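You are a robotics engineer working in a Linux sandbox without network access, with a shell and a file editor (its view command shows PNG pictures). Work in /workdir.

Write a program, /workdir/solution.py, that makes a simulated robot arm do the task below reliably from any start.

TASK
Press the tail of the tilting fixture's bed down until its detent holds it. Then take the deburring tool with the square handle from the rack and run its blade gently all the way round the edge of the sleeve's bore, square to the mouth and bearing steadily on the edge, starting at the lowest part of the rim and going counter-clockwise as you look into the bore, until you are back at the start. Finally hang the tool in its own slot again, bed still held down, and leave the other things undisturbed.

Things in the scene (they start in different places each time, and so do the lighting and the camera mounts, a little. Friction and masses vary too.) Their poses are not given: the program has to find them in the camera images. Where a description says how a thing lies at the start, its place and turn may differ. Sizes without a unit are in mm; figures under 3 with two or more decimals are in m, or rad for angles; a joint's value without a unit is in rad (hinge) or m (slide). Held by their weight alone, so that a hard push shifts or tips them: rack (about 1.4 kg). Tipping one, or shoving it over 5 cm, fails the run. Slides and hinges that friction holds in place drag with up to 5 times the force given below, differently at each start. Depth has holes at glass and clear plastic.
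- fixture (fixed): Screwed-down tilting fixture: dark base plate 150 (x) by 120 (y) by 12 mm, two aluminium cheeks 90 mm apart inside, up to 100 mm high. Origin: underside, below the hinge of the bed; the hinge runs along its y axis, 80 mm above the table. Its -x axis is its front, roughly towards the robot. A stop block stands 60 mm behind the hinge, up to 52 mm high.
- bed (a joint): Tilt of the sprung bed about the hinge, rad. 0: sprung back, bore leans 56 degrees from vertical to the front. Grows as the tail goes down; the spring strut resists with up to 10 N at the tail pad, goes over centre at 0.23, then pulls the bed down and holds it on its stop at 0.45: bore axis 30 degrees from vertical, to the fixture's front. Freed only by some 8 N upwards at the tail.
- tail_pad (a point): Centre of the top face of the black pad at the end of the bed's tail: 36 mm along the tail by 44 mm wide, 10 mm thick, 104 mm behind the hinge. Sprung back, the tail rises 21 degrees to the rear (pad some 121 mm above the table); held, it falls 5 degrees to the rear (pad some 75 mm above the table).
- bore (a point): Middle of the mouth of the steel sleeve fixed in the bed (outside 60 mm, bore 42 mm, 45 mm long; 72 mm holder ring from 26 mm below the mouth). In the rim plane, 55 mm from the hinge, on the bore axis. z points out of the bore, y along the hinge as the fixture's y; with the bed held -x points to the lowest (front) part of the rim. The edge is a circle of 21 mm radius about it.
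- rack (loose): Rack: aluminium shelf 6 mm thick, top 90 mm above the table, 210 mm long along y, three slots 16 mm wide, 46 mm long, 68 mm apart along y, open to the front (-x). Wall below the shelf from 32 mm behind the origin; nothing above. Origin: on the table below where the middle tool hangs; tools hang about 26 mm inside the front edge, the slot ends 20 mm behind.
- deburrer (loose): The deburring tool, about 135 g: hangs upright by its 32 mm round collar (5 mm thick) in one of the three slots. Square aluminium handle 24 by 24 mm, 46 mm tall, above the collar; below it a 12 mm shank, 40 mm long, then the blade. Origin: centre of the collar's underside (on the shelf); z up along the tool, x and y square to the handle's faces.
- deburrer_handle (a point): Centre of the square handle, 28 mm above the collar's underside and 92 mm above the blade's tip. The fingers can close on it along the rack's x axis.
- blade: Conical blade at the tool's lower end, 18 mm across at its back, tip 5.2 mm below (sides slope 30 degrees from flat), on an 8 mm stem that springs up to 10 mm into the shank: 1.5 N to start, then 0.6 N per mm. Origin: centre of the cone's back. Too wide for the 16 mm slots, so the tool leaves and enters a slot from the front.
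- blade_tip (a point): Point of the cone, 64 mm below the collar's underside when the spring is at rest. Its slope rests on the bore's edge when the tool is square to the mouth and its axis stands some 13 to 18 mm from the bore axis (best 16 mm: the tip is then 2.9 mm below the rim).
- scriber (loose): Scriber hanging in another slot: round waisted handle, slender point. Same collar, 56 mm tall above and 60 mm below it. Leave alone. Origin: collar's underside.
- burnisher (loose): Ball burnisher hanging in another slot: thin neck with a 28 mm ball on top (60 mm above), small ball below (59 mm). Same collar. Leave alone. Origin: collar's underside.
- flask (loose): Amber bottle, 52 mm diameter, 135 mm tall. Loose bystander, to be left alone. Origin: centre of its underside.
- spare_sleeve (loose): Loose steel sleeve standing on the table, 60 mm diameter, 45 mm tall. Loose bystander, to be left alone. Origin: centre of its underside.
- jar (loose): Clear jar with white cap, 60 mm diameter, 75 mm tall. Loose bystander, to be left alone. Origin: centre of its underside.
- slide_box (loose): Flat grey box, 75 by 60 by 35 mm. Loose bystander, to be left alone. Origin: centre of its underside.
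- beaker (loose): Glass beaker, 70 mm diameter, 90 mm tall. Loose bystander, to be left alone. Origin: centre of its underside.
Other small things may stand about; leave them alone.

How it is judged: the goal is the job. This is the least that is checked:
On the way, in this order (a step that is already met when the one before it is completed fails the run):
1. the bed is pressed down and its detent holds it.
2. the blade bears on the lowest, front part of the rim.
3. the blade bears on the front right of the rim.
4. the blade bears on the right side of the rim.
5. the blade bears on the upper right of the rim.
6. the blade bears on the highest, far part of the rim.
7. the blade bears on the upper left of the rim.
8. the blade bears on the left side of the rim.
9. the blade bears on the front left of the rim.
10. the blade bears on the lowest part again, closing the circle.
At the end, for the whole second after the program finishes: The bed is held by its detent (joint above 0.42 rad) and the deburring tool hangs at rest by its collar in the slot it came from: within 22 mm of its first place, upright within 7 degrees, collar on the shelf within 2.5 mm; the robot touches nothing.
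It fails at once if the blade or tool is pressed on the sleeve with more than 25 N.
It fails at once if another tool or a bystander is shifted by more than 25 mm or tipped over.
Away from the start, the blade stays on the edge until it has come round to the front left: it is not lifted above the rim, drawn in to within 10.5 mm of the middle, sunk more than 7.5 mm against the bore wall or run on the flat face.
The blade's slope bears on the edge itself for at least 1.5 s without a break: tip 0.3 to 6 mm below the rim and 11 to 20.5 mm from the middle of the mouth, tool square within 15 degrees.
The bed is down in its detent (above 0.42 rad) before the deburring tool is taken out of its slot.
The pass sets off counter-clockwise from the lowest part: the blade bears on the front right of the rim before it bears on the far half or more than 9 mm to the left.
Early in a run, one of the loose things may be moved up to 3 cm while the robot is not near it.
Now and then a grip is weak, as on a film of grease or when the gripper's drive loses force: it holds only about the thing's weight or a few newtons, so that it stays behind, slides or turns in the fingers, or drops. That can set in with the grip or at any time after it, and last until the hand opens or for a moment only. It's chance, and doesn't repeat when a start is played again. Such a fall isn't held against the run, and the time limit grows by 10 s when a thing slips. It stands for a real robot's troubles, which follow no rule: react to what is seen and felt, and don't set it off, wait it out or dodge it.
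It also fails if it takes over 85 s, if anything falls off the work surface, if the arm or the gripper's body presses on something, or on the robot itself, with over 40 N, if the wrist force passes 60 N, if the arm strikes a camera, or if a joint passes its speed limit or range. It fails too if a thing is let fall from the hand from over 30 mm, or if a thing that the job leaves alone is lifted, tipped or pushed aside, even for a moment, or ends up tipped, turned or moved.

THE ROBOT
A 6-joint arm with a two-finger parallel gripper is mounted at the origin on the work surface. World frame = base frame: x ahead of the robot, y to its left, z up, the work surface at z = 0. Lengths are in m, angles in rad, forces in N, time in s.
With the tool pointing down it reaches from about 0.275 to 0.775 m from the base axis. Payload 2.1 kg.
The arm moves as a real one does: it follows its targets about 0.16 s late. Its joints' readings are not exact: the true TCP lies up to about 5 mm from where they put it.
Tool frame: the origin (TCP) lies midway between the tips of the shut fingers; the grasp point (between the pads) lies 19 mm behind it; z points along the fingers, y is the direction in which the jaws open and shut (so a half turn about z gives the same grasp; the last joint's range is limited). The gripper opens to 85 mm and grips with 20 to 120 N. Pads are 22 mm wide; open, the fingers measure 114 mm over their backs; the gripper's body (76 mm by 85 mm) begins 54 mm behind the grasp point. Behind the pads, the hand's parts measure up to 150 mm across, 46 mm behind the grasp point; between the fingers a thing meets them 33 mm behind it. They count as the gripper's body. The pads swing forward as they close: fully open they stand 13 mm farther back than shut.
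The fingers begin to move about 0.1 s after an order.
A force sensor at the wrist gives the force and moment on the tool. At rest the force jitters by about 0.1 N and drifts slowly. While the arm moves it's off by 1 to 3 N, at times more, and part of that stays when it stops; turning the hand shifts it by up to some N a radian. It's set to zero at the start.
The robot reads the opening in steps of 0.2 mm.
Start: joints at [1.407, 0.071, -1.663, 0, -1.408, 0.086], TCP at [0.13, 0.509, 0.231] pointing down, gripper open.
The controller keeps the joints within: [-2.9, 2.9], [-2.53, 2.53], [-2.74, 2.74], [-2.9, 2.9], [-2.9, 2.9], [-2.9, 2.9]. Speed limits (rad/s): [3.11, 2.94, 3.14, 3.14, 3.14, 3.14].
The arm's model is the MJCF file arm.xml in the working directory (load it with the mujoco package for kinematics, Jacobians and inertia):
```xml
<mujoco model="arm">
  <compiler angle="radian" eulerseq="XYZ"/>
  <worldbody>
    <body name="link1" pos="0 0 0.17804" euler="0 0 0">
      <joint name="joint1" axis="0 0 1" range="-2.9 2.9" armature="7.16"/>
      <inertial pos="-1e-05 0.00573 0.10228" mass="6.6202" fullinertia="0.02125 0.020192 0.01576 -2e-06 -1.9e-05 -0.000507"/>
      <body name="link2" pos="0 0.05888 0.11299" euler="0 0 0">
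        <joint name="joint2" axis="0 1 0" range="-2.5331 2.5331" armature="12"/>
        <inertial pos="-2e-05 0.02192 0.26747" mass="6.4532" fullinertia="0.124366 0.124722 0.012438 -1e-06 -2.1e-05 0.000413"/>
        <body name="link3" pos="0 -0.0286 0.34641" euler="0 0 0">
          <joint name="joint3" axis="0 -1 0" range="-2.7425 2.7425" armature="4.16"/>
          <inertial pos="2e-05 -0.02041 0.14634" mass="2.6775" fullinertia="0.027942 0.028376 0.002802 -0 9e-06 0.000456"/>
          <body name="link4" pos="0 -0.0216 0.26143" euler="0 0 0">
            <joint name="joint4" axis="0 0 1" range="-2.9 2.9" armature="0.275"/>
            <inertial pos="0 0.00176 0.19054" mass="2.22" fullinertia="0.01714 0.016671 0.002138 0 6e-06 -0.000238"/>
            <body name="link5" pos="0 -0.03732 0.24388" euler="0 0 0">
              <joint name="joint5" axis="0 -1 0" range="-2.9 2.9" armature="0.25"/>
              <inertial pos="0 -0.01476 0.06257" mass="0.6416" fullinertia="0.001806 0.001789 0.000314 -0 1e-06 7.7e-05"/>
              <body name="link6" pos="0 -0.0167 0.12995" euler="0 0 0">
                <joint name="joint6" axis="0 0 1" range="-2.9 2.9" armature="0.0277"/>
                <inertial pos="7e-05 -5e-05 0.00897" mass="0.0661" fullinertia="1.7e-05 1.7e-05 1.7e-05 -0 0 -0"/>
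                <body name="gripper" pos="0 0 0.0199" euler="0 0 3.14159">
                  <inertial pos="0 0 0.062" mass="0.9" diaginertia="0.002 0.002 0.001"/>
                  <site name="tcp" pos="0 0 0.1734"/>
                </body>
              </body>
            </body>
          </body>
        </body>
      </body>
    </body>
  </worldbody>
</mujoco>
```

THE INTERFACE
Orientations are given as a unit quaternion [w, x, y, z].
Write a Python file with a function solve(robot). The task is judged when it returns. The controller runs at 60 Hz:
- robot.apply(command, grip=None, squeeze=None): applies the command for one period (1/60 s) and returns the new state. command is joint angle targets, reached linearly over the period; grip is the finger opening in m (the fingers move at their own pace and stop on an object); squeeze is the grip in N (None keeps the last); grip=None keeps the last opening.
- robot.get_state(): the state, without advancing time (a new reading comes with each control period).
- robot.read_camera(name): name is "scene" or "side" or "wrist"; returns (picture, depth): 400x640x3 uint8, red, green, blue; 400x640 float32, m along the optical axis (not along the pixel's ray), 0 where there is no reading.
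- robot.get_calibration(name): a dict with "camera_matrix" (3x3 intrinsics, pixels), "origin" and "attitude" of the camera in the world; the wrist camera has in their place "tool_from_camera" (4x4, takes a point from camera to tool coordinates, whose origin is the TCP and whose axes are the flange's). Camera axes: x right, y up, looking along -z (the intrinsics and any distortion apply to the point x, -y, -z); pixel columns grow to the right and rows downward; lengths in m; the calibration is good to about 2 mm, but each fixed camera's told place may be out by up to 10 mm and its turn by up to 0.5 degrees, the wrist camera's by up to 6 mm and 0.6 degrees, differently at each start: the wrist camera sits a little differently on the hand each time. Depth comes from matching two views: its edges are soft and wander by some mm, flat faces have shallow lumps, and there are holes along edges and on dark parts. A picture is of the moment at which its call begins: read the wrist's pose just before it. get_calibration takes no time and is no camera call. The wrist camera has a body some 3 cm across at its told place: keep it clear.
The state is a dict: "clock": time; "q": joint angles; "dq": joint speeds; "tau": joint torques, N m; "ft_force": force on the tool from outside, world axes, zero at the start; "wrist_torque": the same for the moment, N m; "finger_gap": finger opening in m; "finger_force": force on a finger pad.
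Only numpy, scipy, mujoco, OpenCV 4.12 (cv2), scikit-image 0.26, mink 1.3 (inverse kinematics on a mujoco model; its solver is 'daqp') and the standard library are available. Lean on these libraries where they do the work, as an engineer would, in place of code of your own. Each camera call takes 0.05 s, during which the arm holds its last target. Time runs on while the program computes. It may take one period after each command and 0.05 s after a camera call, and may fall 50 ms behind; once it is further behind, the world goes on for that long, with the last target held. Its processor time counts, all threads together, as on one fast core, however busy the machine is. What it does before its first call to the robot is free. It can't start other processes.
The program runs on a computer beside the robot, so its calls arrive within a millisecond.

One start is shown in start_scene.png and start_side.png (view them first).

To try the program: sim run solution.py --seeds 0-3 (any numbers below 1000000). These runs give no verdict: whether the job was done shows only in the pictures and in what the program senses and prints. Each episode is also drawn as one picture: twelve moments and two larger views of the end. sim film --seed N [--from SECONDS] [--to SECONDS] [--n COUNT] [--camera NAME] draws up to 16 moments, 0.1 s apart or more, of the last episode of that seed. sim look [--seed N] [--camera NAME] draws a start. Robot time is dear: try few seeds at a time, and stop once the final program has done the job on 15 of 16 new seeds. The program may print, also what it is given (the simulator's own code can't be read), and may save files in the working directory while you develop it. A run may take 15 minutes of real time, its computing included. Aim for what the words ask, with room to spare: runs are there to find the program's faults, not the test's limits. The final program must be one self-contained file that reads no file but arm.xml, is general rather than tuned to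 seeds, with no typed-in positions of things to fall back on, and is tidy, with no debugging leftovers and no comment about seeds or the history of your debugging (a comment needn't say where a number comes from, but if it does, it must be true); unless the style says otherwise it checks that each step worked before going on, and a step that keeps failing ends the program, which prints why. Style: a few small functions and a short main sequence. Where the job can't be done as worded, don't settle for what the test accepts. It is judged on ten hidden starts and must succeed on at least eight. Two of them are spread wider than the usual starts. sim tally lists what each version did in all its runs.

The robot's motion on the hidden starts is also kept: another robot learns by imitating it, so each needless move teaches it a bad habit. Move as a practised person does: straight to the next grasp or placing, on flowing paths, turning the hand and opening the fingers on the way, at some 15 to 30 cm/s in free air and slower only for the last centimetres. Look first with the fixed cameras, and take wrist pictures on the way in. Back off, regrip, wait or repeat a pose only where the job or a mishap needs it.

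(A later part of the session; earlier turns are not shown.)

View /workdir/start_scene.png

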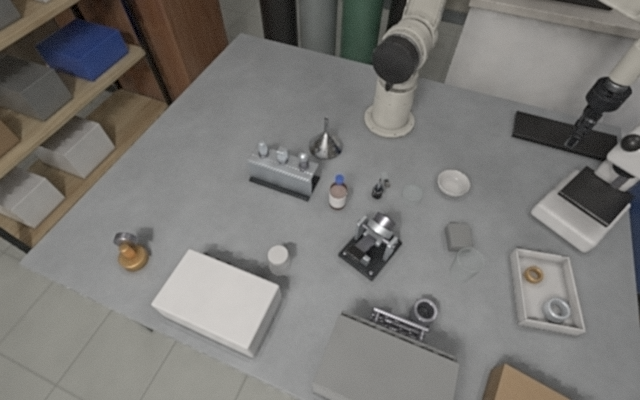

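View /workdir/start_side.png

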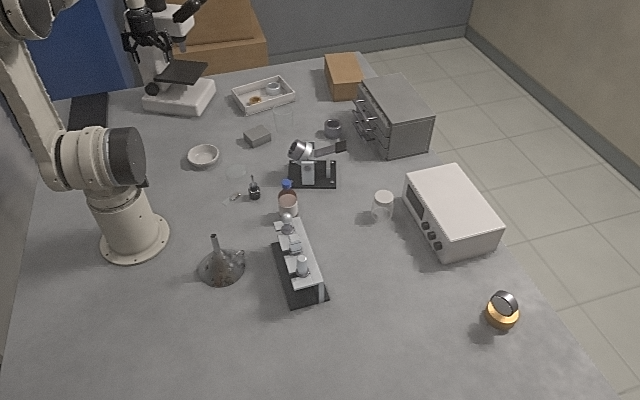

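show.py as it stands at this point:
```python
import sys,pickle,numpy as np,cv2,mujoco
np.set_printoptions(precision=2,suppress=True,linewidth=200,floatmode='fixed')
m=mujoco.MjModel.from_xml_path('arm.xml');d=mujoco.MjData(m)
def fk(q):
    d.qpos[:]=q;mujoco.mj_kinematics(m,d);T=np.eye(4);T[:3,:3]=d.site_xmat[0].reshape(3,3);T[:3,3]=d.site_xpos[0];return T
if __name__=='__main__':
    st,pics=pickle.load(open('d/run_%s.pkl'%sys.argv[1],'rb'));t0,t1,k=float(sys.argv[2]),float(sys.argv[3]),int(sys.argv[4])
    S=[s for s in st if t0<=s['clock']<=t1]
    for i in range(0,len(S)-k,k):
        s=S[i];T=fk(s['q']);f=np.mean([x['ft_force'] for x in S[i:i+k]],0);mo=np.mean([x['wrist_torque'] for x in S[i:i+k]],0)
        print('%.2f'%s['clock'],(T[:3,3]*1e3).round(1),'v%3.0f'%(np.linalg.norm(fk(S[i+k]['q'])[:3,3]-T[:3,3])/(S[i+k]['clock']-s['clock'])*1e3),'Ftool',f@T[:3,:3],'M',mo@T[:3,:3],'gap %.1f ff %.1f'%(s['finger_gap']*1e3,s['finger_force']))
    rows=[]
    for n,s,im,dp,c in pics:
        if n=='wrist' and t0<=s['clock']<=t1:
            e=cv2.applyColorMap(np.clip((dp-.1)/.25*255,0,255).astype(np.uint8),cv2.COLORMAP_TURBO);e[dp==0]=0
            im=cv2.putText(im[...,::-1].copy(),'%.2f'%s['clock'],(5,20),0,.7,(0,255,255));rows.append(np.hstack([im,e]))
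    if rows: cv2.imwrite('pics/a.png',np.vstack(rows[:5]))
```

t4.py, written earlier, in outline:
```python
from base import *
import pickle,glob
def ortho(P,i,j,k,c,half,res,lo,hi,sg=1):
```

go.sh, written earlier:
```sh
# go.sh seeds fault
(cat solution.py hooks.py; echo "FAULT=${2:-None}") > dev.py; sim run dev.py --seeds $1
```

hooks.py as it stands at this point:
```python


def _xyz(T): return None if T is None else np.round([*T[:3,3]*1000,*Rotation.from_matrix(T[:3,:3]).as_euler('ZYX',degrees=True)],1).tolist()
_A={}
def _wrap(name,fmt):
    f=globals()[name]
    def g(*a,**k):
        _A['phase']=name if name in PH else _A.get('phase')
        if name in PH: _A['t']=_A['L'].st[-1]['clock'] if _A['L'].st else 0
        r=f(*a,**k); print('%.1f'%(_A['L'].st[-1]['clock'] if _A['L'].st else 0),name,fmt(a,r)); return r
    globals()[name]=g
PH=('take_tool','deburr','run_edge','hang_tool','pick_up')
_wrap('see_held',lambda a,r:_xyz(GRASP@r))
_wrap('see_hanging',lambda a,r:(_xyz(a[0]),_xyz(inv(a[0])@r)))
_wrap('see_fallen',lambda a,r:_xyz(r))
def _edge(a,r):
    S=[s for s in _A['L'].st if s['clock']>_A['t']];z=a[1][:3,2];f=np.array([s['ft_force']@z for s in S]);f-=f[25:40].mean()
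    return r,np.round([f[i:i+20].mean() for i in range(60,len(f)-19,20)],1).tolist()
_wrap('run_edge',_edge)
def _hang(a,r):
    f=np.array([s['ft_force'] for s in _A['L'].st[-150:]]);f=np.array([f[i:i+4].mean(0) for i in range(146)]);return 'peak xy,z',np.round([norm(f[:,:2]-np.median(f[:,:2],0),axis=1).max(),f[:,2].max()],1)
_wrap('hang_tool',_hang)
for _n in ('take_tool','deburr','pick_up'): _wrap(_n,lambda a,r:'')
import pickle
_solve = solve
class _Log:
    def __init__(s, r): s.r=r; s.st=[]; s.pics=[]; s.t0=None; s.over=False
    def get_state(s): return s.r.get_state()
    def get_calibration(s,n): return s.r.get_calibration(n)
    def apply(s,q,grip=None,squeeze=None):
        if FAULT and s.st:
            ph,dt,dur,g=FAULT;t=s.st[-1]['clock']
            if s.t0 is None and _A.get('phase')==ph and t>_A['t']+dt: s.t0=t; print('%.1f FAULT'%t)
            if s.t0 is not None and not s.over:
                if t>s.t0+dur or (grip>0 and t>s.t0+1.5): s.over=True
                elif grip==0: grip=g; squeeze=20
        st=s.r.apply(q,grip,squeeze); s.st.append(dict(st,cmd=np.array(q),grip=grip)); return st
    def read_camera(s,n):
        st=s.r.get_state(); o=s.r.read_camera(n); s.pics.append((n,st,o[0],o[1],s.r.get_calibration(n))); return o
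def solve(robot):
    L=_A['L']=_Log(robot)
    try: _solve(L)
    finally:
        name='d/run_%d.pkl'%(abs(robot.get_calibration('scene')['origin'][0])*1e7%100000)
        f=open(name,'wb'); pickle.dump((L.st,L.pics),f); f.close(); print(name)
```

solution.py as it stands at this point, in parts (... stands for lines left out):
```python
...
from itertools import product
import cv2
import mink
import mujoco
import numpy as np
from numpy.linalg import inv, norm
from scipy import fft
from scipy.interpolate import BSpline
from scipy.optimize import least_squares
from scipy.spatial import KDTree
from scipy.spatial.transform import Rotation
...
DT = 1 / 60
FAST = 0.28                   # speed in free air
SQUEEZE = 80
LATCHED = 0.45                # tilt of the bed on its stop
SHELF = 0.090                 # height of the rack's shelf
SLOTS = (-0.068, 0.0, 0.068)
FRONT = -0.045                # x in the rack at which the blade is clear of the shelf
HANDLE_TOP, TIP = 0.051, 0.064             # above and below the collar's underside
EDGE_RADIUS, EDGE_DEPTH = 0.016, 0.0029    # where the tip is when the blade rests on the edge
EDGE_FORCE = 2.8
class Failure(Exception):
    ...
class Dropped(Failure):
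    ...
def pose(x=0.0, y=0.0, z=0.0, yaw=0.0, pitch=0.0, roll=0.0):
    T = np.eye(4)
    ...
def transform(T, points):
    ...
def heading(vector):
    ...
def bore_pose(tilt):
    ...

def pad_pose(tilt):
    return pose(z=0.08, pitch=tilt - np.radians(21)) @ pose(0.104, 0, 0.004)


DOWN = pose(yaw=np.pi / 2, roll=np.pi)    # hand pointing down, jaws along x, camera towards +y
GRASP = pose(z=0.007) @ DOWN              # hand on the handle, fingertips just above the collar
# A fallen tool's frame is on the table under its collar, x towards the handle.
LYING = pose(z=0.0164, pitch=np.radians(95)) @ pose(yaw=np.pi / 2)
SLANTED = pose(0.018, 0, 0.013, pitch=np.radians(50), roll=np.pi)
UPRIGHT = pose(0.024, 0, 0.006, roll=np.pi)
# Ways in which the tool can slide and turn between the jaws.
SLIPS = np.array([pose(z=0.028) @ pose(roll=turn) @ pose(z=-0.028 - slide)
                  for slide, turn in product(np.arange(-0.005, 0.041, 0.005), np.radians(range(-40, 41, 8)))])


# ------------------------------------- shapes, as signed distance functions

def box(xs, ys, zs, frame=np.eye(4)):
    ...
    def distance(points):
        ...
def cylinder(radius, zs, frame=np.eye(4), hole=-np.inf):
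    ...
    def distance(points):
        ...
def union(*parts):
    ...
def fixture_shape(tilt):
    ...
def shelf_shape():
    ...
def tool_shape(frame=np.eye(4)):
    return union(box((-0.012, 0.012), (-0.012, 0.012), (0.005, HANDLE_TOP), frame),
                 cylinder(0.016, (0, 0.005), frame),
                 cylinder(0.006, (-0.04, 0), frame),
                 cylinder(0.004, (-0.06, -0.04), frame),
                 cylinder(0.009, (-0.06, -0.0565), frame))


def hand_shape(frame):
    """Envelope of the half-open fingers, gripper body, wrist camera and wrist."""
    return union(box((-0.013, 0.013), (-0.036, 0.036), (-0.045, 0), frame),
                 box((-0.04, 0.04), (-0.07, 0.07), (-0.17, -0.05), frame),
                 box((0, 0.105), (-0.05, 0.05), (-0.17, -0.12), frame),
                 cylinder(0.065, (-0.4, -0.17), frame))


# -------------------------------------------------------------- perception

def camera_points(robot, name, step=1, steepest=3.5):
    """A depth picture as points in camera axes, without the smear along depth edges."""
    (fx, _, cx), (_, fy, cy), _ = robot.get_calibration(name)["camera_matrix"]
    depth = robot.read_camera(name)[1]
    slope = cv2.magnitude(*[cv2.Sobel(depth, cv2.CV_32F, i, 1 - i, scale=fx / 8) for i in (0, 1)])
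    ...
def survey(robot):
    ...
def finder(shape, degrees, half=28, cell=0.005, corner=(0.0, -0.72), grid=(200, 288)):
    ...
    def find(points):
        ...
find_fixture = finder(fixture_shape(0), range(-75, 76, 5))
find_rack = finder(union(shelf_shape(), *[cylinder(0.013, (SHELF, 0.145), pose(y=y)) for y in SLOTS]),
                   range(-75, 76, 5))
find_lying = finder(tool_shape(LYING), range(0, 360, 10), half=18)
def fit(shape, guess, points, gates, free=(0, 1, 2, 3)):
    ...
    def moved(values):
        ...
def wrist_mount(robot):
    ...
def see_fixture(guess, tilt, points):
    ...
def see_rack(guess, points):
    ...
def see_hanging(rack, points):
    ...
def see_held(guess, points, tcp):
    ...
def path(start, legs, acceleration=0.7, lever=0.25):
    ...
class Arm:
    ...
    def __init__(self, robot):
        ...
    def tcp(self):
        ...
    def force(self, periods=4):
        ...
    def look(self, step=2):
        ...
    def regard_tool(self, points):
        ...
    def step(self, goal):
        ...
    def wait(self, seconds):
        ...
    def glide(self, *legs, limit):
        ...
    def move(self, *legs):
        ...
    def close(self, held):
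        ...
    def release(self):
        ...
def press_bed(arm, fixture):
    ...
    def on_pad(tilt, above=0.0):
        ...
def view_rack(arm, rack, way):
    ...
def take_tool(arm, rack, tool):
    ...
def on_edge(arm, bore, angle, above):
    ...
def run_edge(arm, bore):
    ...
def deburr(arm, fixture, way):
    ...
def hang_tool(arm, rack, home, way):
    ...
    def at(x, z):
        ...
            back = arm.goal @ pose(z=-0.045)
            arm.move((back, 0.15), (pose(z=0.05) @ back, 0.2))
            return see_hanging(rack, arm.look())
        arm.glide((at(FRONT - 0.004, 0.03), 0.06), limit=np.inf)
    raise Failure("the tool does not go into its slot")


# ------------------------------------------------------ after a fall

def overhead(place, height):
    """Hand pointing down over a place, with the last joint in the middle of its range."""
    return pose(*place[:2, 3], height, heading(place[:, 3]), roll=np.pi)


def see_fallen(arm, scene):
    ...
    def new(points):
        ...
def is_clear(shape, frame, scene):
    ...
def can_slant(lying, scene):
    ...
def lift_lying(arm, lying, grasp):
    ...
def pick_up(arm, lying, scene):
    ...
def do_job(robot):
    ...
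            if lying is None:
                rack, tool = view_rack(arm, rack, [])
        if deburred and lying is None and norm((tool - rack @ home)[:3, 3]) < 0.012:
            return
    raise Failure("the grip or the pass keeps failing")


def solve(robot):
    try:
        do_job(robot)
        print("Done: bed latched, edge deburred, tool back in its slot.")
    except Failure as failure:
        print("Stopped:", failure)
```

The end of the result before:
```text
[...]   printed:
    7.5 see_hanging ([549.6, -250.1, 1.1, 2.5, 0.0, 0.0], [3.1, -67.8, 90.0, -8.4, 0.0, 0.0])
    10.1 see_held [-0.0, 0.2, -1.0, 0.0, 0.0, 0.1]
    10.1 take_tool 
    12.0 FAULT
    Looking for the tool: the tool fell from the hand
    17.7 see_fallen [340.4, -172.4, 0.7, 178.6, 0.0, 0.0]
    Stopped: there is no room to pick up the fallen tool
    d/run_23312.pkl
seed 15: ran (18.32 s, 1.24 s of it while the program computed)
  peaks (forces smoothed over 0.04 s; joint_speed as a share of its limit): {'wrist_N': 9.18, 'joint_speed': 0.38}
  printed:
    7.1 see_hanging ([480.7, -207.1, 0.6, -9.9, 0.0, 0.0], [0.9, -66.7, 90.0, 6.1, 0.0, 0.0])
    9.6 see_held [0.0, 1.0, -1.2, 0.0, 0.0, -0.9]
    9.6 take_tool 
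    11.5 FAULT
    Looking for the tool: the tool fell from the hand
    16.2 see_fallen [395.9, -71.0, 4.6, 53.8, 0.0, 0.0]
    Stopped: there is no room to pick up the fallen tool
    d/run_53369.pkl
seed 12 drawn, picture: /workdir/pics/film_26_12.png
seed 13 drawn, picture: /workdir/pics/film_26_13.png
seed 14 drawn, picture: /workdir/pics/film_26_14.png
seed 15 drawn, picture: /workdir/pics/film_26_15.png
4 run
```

```bash
cd /workdir; cat > t8.py <<'E'
import pickle,numpy as np,cv2,sys
ims=[]
for f in sys.argv[1:]:
    st,pics=pickle.load(open('d/run_%s.pkl'%f,'rb'))
    w=[p for p in pics if p[0]=='wrist'][-1];s=[p for p in pics if p[0]=='side'][-1]
    ims.append(np.hstack([w[2],s[2]])[...,::-1])
cv2.imwrite('pics/a.png',np.vstack(ims))
E
python t8.py 4820 69575 23312 53369
```

View /workdir/pics/a.png

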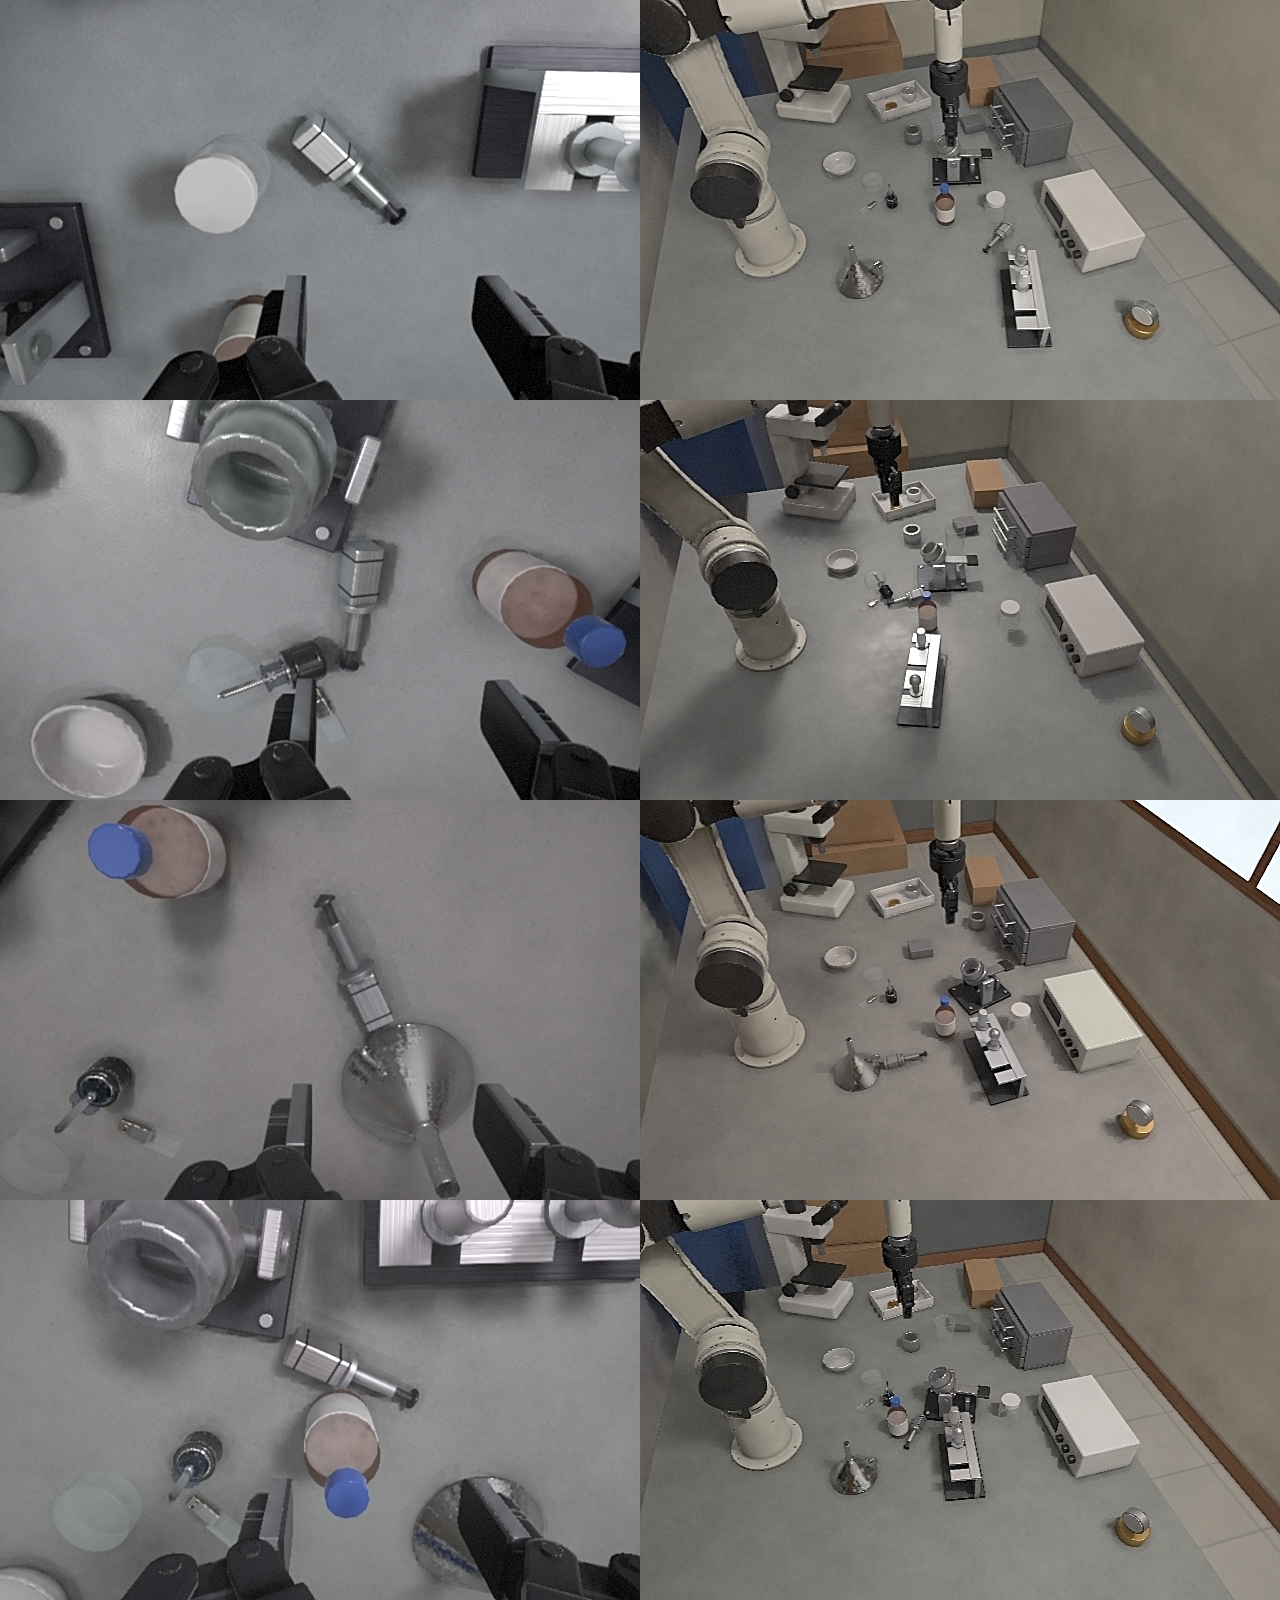

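```bash
cd /workdir; cat > t9.py <<'E'
from solution import *
from show import fk
from t4 import ortho
import pickle,sys
def xyz(T): return np.round([*T[:3,3]*1000,*Rotation.from_matrix(T[:3,:3]).as_euler('ZYX',degrees=True)],1)
class Rb:
    def __init__(s,p): s.p={x[0]:x for x in p}
    def get_calibration(s,n): return s.p[n][4]
    def read_camera(s,n): return s.p[n][2:4]
    def get_state(s): return s.p['wrist'][1]
def hand(frame):
    return union(box((-0.012, 0.012), (-0.034, 0.034), (-0.045, 0), frame),
                 box((-0.02, 0.02), (-0.062, 0.062), (-0.11, -0.055), frame),
                 cylinder(0.043, (-0.17, -0.073), frame),
                 box((0, 0.1), (-0.045, 0.045), (-0.165, -0.125), frame),
                 cylinder(0.06, (-0.4, -0.17), frame))
ims=[]
for f,L in [('4820',(601.5,-156.9,31.1)),('69575',(393.3,61.5,4.5)),('23312',(340.4,-172.4,178.6)),('53369',(395.9,-71,53.8))]:
    st,pics=pickle.load(open('d/run_%s.pkl'%f,'rb'));C=wrist_mount(Rb(pics[:3]));scene=survey(Rb(pics[:3]));rb=Rb(pics)
    P=transform(fk(rb.get_state()['q'])@C,camera_points(rb,'wrist'));L=pose(L[0]/1e3,L[1]/1e3,0,np.radians(L[2]))
    T,n=fit(tool_shape(),L@pose(z=.004)@LYING,P[P[:,2]>.008],(.008,.005,.003,.002),range(6));print(f,'axis in L',(inv(L)@T)[:3,2],(inv(L)@T)[:3,3],'x axis',(inv(L)@T)[:3,0],n)
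    Q=transform(inv(L),P);S=transform(inv(L),scene)
    ims.append(np.vstack([ortho(Q,0,1,2,(0,0),.12,.0006,0,.14),ortho(np.vstack([S+d for d in np.random.randn(6,3)*.0005]),0,1,2,(0,0),.12,.0006,0,.14),ortho(Q[abs(Q[:,1])<.02],0,2,1,(0,0),.08,.0004,-.02,.02)[:220]]))
    ok=[]
    for p,r,x,side in product((0,-20,20,-40,40),(0,20,-20),(.018,.034),(0,np.pi)):
        g=pose(x,0,.013,pitch=np.radians(p),roll=np.pi+np.radians(r))@pose(yaw=side)
        if is_clear(hand(g),L,scene): ok.append((p,r,x,round(side)))
    print(ok)
cv2.imwrite('pics/a.png',np.hstack(ims))
E
python t9.py
```

View /workdir/pics/a.png

```text
4820 axis in L [ 0.99 -0.01  0.12] [-0.00  0.00  0.02] x axis [ 0.05  0.96 -0.28] 2808
[(0, 20, 0.018, 0), (0, 20, 0.018, 3), (0, 20, 0.034, 0), (0, 20, 0.034, 3), (-20, 0, 0.018, 0), (-20, 0, 0.018, 3), (-20, 20, 0.018, 0), (-20, 20, 0.034, 0), (-20, -20, 0.018, 0), (-20, -20, 0.018, 3), (20, 20, 0.018, 3), (20, 20, 0.034, 3), (-40, 0, 0.018, 0), (-40, 0, 0.018, 3), (-40, 0, 0.034, 0), (-40, 0, 0.034, 3), (-40, -20, 0.018, 0), (-40, -20, 0.018, 3)]
69575 axis in L [ 0.99 -0.00  0.12] [ 0.00 -0.00  0.02] x axis [-0.05  0.92  0.40] 2828
[(0, 0, 0.018, 0), (0, 0, 0.018, 3), (0, 20, 0.018, 0), (0, 20, 0.018, 3), (0, 20, 0.034, 0), (0, 20, 0.034, 3), (-20, 0, 0.018, 0), (-20, 0, 0.018, 3), (-20, 20, 0.018, 0), (-20, 20, 0.018, 3), (-20, 20, 0.034, 0), (-20, 20, 0.034, 3), (-40, 0, 0.018, 0), (-40, 0, 0.018, 3), (-40, 20, 0.018, 0), (-40, 20, 0.018, 3), (-40, 20, 0.034, 0), (-40, 20, 0.034, 3)]
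23312 axis in L [ 1.00  0.00 -0.09] [0.00 0.00 0.02] x axis [0.00 1.00 0.01] 2432
[(0, 0, 0.018, 0), (0, 0, 0.018, 3), (0, 0, 0.034, 0), (0, 0, 0.034, 3), (0, 20, 0.018, 0), (0, 20, 0.018, 3), (0, 20, 0.034, 0), (0, 20, 0.034, 3), (0, -20, 0.018, 0), (0, -20, 0.018, 3), (0, -20, 0.034, 0), (0, -20, 0.034, 3), (-20, 0, 0.018, 0), (-20, 0, 0.018, 3), (-20, 0, 0.034, 0), (-20, 0, 0.034, 3), (-20, 20, 0.018, 0), (-20, 20, 0.034, 0), (-20, 20, 0.034, 3), (-20, -20, 0.018, 0), (-20, -20, 0.018, 3), (-20, -20, 0.034, 0), (-20, -20, 0.034, 3), (20, 0, 0.018, 3), (20, 0, 0.034, 3), (20, 20, 0.018, 3), (20, 20, 0.034, 3), (20, -20, 0.018, 3), (20, -20, 0.034, 3), (-40, 0, 0.018, 0), (-40, 0, 0.034, 0), (-40, -20, 0.018, 0), (-40, -20, 0.018, 3), (-40, -20, 0.034, 0), (-40, -20, 0.034, 3), (40, -20, 0.018, 3)]
53369 axis in L [0.99 0.01 0.11] [0.00 0.00 0.02] x axis [ 0.04  0.92 -0.38] 2960
[(0, 0, 0.034, 0), (0, 0, 0.034, 3)]
```

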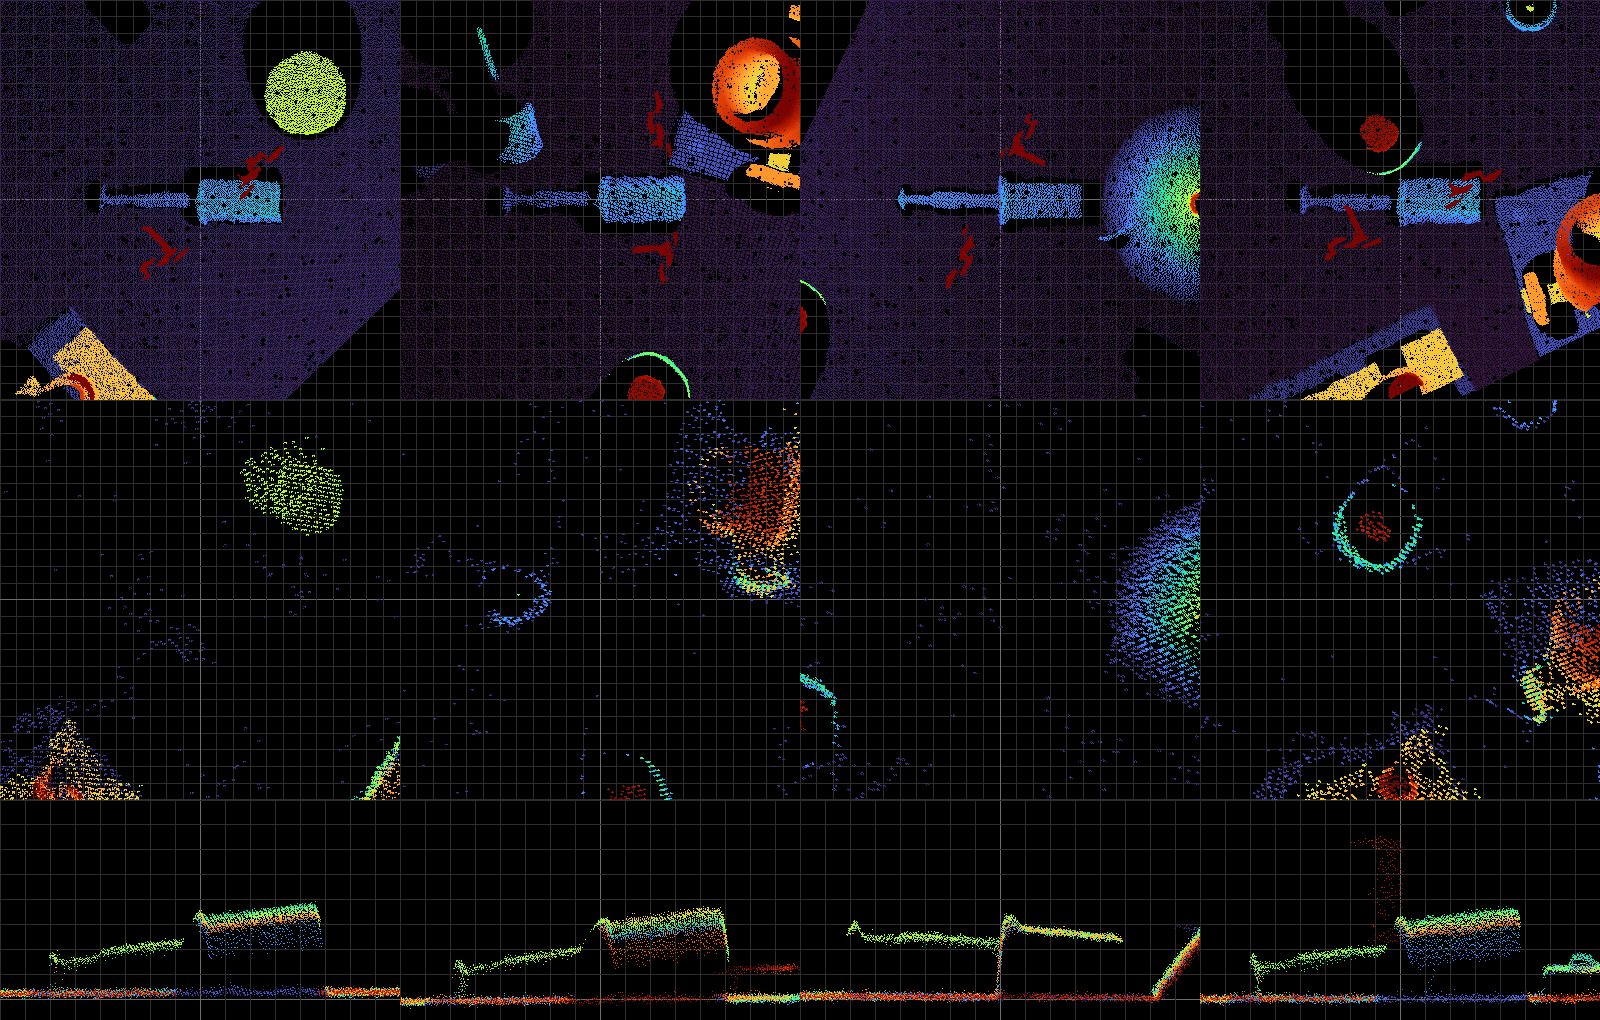

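```bash
cd /workdir; python - <<'E'
s=open('solution.py').read()
a=s.index("# A fallen tool's frame");b=s.index("# Ways in which")
s=s[:a]+'''# A fallen tool's frame is on the table under its collar, x towards the handle. The slanted
# grasp allows it to be hung up; the others only serve to fetch it out from among other things.
LYING = pose(z=0.0164, pitch=np.radians(87)) @ pose(yaw=np.pi / 2)
SLANTED = pose(0.019, 0, 0.014, pitch=np.radians(48), roll=np.pi)
FETCHING = [pose(x, 0, 0.013, pitch=pitch, roll=np.pi + roll) @ pose(yaw=side)
            for roll, pitch, x, side in product((0, 0.3, -0.3), (0, -0.35, 0.35), (0.022, 0.036), (0, np.pi))]
'''+s[b:]
a=s.index("def hand_shape");b=s.index("# -------------------------------------------------------------- perception")
s=s[:a]+'''def hand_shape(frame):
    """Envelope of the half-open fingers, knuckles, gripper body, wrist camera and wrist."""
    return union(box((-0.012, 0.012), (-0.034, 0.034), (-0.055, 0), frame),
                 box((-0.02, 0.02), (-0.062, 0.062), (-0.11, -0.055), frame),
                 cylinder(0.043, (-0.17, -0.073), frame),
                 box((0, 0.1), (-0.045, 0.045), (-0.165, -0.125), frame),
                 cylinder(0.06, (-0.4, -0.17), frame))


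'''+s[b:]
a=s.index("# ------------------------------------------------------ after a fall");b=s.index("def solve(robot)")
s=s[:a]+'''# ------------------------------------------------------------ after a fall

def overhead(place, height):
    """Hand pointing down over a place, with the last joint in the middle of its range."""
    return pose(*place[:2, 3], height, heading(place[:, 3]), roll=np.pi)


def search_table(arm, before):
    """Rough frame of the tool among what is new on the table (or None), and the other things' points."""
    arm.opening, arm.held = 0.06, None
    arm.wait(0.3)
    arm.glide((pose(z=max(0.3 - arm.goal[2, 3], 0.02)) @ arm.goal, 0.2), limit=np.inf)
    arm.move((overhead(arm.goal, 0.36), FAST))
    scene = survey(arm.robot)
    scene = scene[(scene[:, 2] > 0.012) & (scene[:, 2] < 0.2)]
    low = scene[(scene[:, 2] < 0.045) & (norm(scene[:, :2], axis=1) > 0.2)]
    new = low[KDTree(before[before[:, 2] > 0.012]).query(low, distance_upper_bound=0.01)[0] > 0.01]
    lying = find_lying(new)
    shape = tool_shape(lying @ LYING)
    return lying if np.sum(shape(new) < 0.006) > 40 else None, scene[shape(scene) > 0.015]


def see_lying(arm, rough, *way):
    arm.move(*way, (overhead(rough, 0.21), 0.15))
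    arm.wait(0.2)
    points = arm.look(1)
    points = points[(points[:, 2] > 0.008) & (points[:, 2] < 0.045)]
    guess = find_lying(points[tool_shape(rough @ LYING)(points) < 0.025])
    lying, count = fit(tool_shape(LYING), guess, points, (0.008, 0.004), free=(0, 1, 3))
    if count < 400:
        raise Dropped("the fallen tool is not seen from close by")
    return lying


def is_clear(shape, scene):
    """Whether a shape can come down without meeting anything in the scene."""
    return np.sum(shape(np.vstack([scene[::3] * (1, 1, share) for share in (0.4, 0.7, 1)])) < 0.005) < 4


def can_reach(hand, scene):
    """Whether a hand pose near the table suits the arm's joints and is free."""
    wrist = (hand @ pose(z=-0.323))[:3, 3]
    return (0.3 < norm(wrist[:2]) < 0.76 and np.cos(heading(hand[:, 0]) - heading(wrist)) > -0.75
            and is_clear(hand_shape(hand), scene[norm(scene - hand[:3, 3], axis=1) < 0.35]))


def lift_lying(arm, lying, grasp):
    arm.opening = 0.042
    arm.move((pose(z=0.2) @ lying @ grasp, 0.2))
    arm.move((pose(z=0.03) @ lying @ grasp, 0.15), (lying @ grasp, 0.04))
    arm.close(inv(grasp) @ LYING)
    arm.move((pose(z=0.2) @ lying @ grasp, 0.15))


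def lay_in_the_open(arm, lying, scene):
    """Move the fallen tool to the nearest spot where the slanted grasp is free; returns its new frame."""
    shifts = sorted(product(np.arange(-5, 6) * 0.05, np.arange(-5, 6) * 0.05, np.arange(-3, 4) * 0.5),
                    key=lambda shift: norm(np.multiply(shift, (1, 1, 0.05))))
    grasp = next((grasp for grasp in FETCHING if can_reach(lying @ grasp, scene)), None)
    for x, y, yaw in shifts if grasp is not None else ():
        spot = lying @ pose(x, y, 0, yaw)
        if (0.33 < norm(spot[:2, 3]) < 0.65 and can_reach(spot @ SLANTED, scene) and can_reach(spot @ grasp, scene)
                and is_clear(box((-0.08, 0.07), (-0.035, 0.035), (0, 0.2), spot), scene)):
            lift_lying(arm, lying, grasp)
            arm.move((pose(z=0.2) @ spot @ grasp, 0.2))
            arm.glide((pose(z=0.03) @ spot @ grasp, 0.15), (pose(z=0.001) @ spot @ grasp, 0.03), limit=8)
            arm.release()
            return see_lying(arm, spot, (pose(z=0.1) @ spot @ grasp, 0.15), (pose(z=0.2) @ spot @ grasp, 0.2))
    raise Failure("there is no room to pick up the fallen tool")


def pick_up(arm, before):
    """Take the fallen tool in the slanted grasp; returns False if it does not lie on the table."""
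    rough, scene = search_table(arm, before)
    if rough is None:
        return False
    lying = see_lying(arm, rough, (overhead(rough, 0.3), FAST))
    if not can_reach(lying @ SLANTED, scene):
        lying = lay_in_the_open(arm, lying, scene)
    lift_lying(arm, lying, SLANTED)
    arm.move((overhead(lying, 0.3), FAST))
    arm.regard_tool(arm.look(1))
    return True


# ----------------------------------------------------------- main sequence

def do_job(robot):
    arm, scene = Arm(robot), survey(robot)
    rack = find_rack(scene)
    fixture, way = press_bed(arm, find_fixture(scene))
    rack, tool = view_rack(arm, rack, way)
    home, deburred = inv(rack) @ tool, False
    for _ in range(5):    # one round does it, unless the tool slips
        try:
            if tool is None and pick_up(arm, scene):
                way = []
            else:
                if tool is None:
                    rack, tool = view_rack(arm, rack, [])
                way = take_tool(arm, rack, tool)
                if not deburred:
                    deburred, way = deburr(arm, fixture, way)
            tool = hang_tool(arm, rack, home, way)
            if deburred and norm((tool - rack @ home)[:3, 3]) < 0.015:
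                return
        except Dropped as mishap:
            print("Looking for the tool:", mishap)
            tool = None
    raise Failure("the grip or the pass keeps failing")


'''+s[b:]
open('solution.py','w').write(s)
s=open('hooks.py').read().replace("_wrap('see_fallen',lambda a,r:_xyz(r))","_wrap('see_lying',lambda a,r:(_xyz(a[1]),_xyz(r)))")
open('hooks.py','w').write(s)
E
bash go.sh 12-15 "('deburr',1.9,0.35,0.03)"
```

```text
seed 12: ran (70.13 s, 1.14 s of it while the program computed)
  peaks (forces smoothed over 0.04 s; joint_speed as a share of its limit): {'wrist_N': 8.07, 'joint_speed': 0.35}
  printed:
    7.7 see_hanging ([574.3, -364.7, 2.4, -16.1, 0.0, 0.0], [5.6, -68.5, 90.0, 2.8, 0.0, 0.0])
    10.2 see_held [0.0, -0.7, -1.8, 0.0, 0.0, -0.1]
    10.2 take_tool 
    12.1 FAULT
    Looking for the tool: the tool fell from the hand
    16.9 see_lying ([530.0, -130.0, 0.0, 80.0, 0.0, 0.0], [537.6, -131.6, 0.0, 86.2, 0.0, 0.0])
    32.9 see_lying ([434.5, -174.9, 0.0, 114.9, 0.0, 0.0], [437.8, -174.0, 0.0, 114.9, 0.0, 0.0])
    43.2 see_held [-0.0, -13.9, -4.9, 180.0, 0.0, 37.1]
    43.2 pick_up 
    45.5 see_held [-0.0, -13.4, -5.3, 180.0, 0.0, 36.4]
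    48.0 see_hanging ([573.9, -366.6, 2.4, -15.4, 0.0, 0.0], [4.7, -69.1, 90.0, -7.7, 0.0, 0.0])
    48.0 hang_tool ('peak xy,z', array([0.9, 0.8]))
    52.0 see_held [-0.0, 1.1, -1.7, 0.0, 0.0, -0.0]
    52.0 take_tool 
    56.2 see_held [-0.0, 1.1, -1.7, 0.0, 0.0, 0.3]
    62.5 run_edge ((np.True_, np.float64(6.600833333333324)), [1.2, 2.5, 2.3, 2.6, 2.0, 2.2, 2.2, 2.1, 2.1, 2.2, 1.9, 2.3, 2.1, 2.2, 2.1])
    62.5 deburr 
    66.2 see_held [-0.0, 1.2, -1.7, 0.0, 0.0, 0.2]
    68.6 see_hanging ([574.9, -365.8, 1.5, -16.5, 0.0, 0.0], [3.9, -68.5, 90.0, 3.2, 0.0, 0.0])
    68.6 hang_tool ('peak xy,z', array([0.9, 0.8]))
    Done: bed latched, edge deburred, tool back in its slot.
    d/run_4820.pkl
seed 13: ran (62.12 s, 1.05 s of it while the program computed)
  peaks (forces smoothed over 0.04 s; joint_speed as a share of its limit): {'wrist_N': 11.29, 'joint_speed': 0.34}
  printed:
    7.3 see_hanging ([361.1, -245.8, 0.6, -20.1, 0.0, 0.0], [-3.1, -1.4, 90.0, 6.5, 0.0, 0.0])
    9.6 see_held [-0.0, -0.2, -0.4, 0.0, 0.0, 0.5]
    9.6 take_tool 
    11.5 FAULT
    Looking for the tool: the tool fell from the hand
    16.1 see_lying ([430.0, -15.0, 0.0, 40.0, 0.0, 0.0], [434.4, -12.0, 0.0, 31.0, 0.0, 0.0])
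    28.9 see_lying ([486.0, -97.7, 0.0, 59.7, 0.0, 0.0], [479.4, -97.0, 0.0, 59.5, 0.0, 0.0])
    37.0 see_held [-0.0, -12.3, -6.2, 180.0, 0.0, 36.2]
    37.0 pick_up 
    39.2 see_held [-0.0, -12.4, -6.1, 180.0, 0.0, 35.0]
    41.5 see_hanging ([360.8, -247.8, 2.0, -20.0, 0.0, 0.0], [-3.0, -1.5, 90.0, 3.9, 0.0, 0.0])
    41.5 hang_tool ('peak xy,z', array([1. , 0.1]))
    45.8 see_held [-0.0, 1.9, -1.8, 0.0, 0.0, 0.3]
    45.8 take_tool 
    49.1 see_held [-0.0, 1.9, -1.8, 0.0, 0.0, 0.2]
    55.4 run_edge ((np.True_, np.float64(6.600833333333324)), [1.8, 2.8, 2.6, 2.8, 2.6, 2.8, 2.7, 2.7, 2.8, 2.6, 2.6, 2.5, 2.2, 2.2, 2.3])
    55.4 deburr 
    58.4 see_held [-0.0, 1.8, -1.6, 0.0, 0.0, -0.1]
    60.7 see_hanging ([360.9, -245.8, 1.3, -19.5, 0.0, 0.0], [-1.6, 0.2, 90.0, 7.3, 0.0, 0.0])
    60.7 hang_tool ('peak xy,z', array([0.8, 0.9]))
    Done: bed latched, edge deburred, tool back in its slot.
    d/run_69575.pkl
seed 14: ran (65.51 s, 0.88 s of it while the program computed)
  peaks (forces smoothed over 0.04 s; joint_speed as a share of its limit): {'wrist_N': 9.77, 'joint_speed': 0.47}
  printed:
    7.4 see_hanging ([549.9, -249.3, 1.1, 2.4, 0.0, 0.0], [3.1, -68.3, 90.0, -8.3, 0.0, 0.0])
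    10.0 see_held [-0.0, -0.3, -0.9, 0.0, 0.0, 0.1]
    10.0 take_tool 
    11.9 FAULT
    Looking for the tool: the tool fell from the hand
    17.3 see_lying ([470.0, -165.0, 0.0, -120.0, 0.0, 0.0], [460.4, -207.9, 0.0, 70.3, 0.0, 0.0])
    32.7 see_lying ([396.5, -238.2, 0.0, 99.0, 0.0, 0.0], [393.5, -193.7, 0.0, -94.4, 0.0, 0.0])
    40.6 see_held [-0.0, -12.6, -4.5, 180.0, 0.0, 46.6]
    40.6 pick_up 
    43.0 see_held [-0.0, -12.8, -4.4, 180.0, 0.0, 46.8]
    45.3 see_hanging ([550.4, -250.4, 1.5, 2.8, 0.0, 0.0], [2.7, -69.1, 90.0, -0.2, 0.0, 0.0])
    45.3 hang_tool ('peak xy,z', array([1.1, 0.5]))
    49.6 see_held [-0.0, 0.8, -1.3, 0.0, 0.0, -0.1]
    49.6 take_tool 
    52.7 see_held [-0.0, 1.0, -1.2, 0.0, 0.0, 0.2]
    58.9 run_edge ((np.True_, np.float64(6.600833333333324)), [2.2, 2.9, 2.9, 2.9, 2.8, 2.7, 2.5, 2.7, 2.7, 2.7, 2.7, 2.9, 3.0, 2.9, 3.0])
    58.9 deburr 
    61.6 see_held [-0.0, 1.0, -1.2, 0.0, 0.0, 0.2]
    64.1 see_hanging ([550.5, -249.2, 1.0, 2.6, 0.0, 0.0], [3.0, -68.2, 90.0, -10.7, 0.0, 0.0])
    64.1 hang_tool ('peak xy,z', array([0.9, 0.6]))
    Done: bed latched, edge deburred, tool back in its slot.
    d/run_23312.pkl
seed 15: ran (17.61 s, 0.47 s of it while the program computed)
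  peaks (forces smoothed over 0.04 s; joint_speed as a share of its limit): {'wrist_N': 9.2, 'joint_speed': 0.39}
  printed:
    7.0 see_hanging ([480.0, -207.9, 0.6, -10.0, 0.0, 0.0], [1.1, -65.7, 90.0, 9.7, 0.0, 0.0])
    9.5 see_held [0.0, 0.4, -1.1, 0.0, 0.0, -0.5]
    9.5 take_tool 
    11.4 FAULT
    Looking for the tool: the tool fell from the hand
    16.1 see_lying ([460.0, -75.0, 0.0, -30.0, 0.0, 0.0], [465.3, -77.3, 0.0, -27.5, 0.0, 0.0])
    Stopped: there is no room to pick up the fallen tool
    d/run_53369.pkl
seed 12 drawn, picture: /workdir/pics/film_30_12.png
seed 13 drawn, picture: /workdir/pics/film_30_13.png
seed 14 drawn, picture: /workdir/pics/film_30_14.png
seed 15 drawn, picture: /workdir/pics/film_30_15.png
4 run
```

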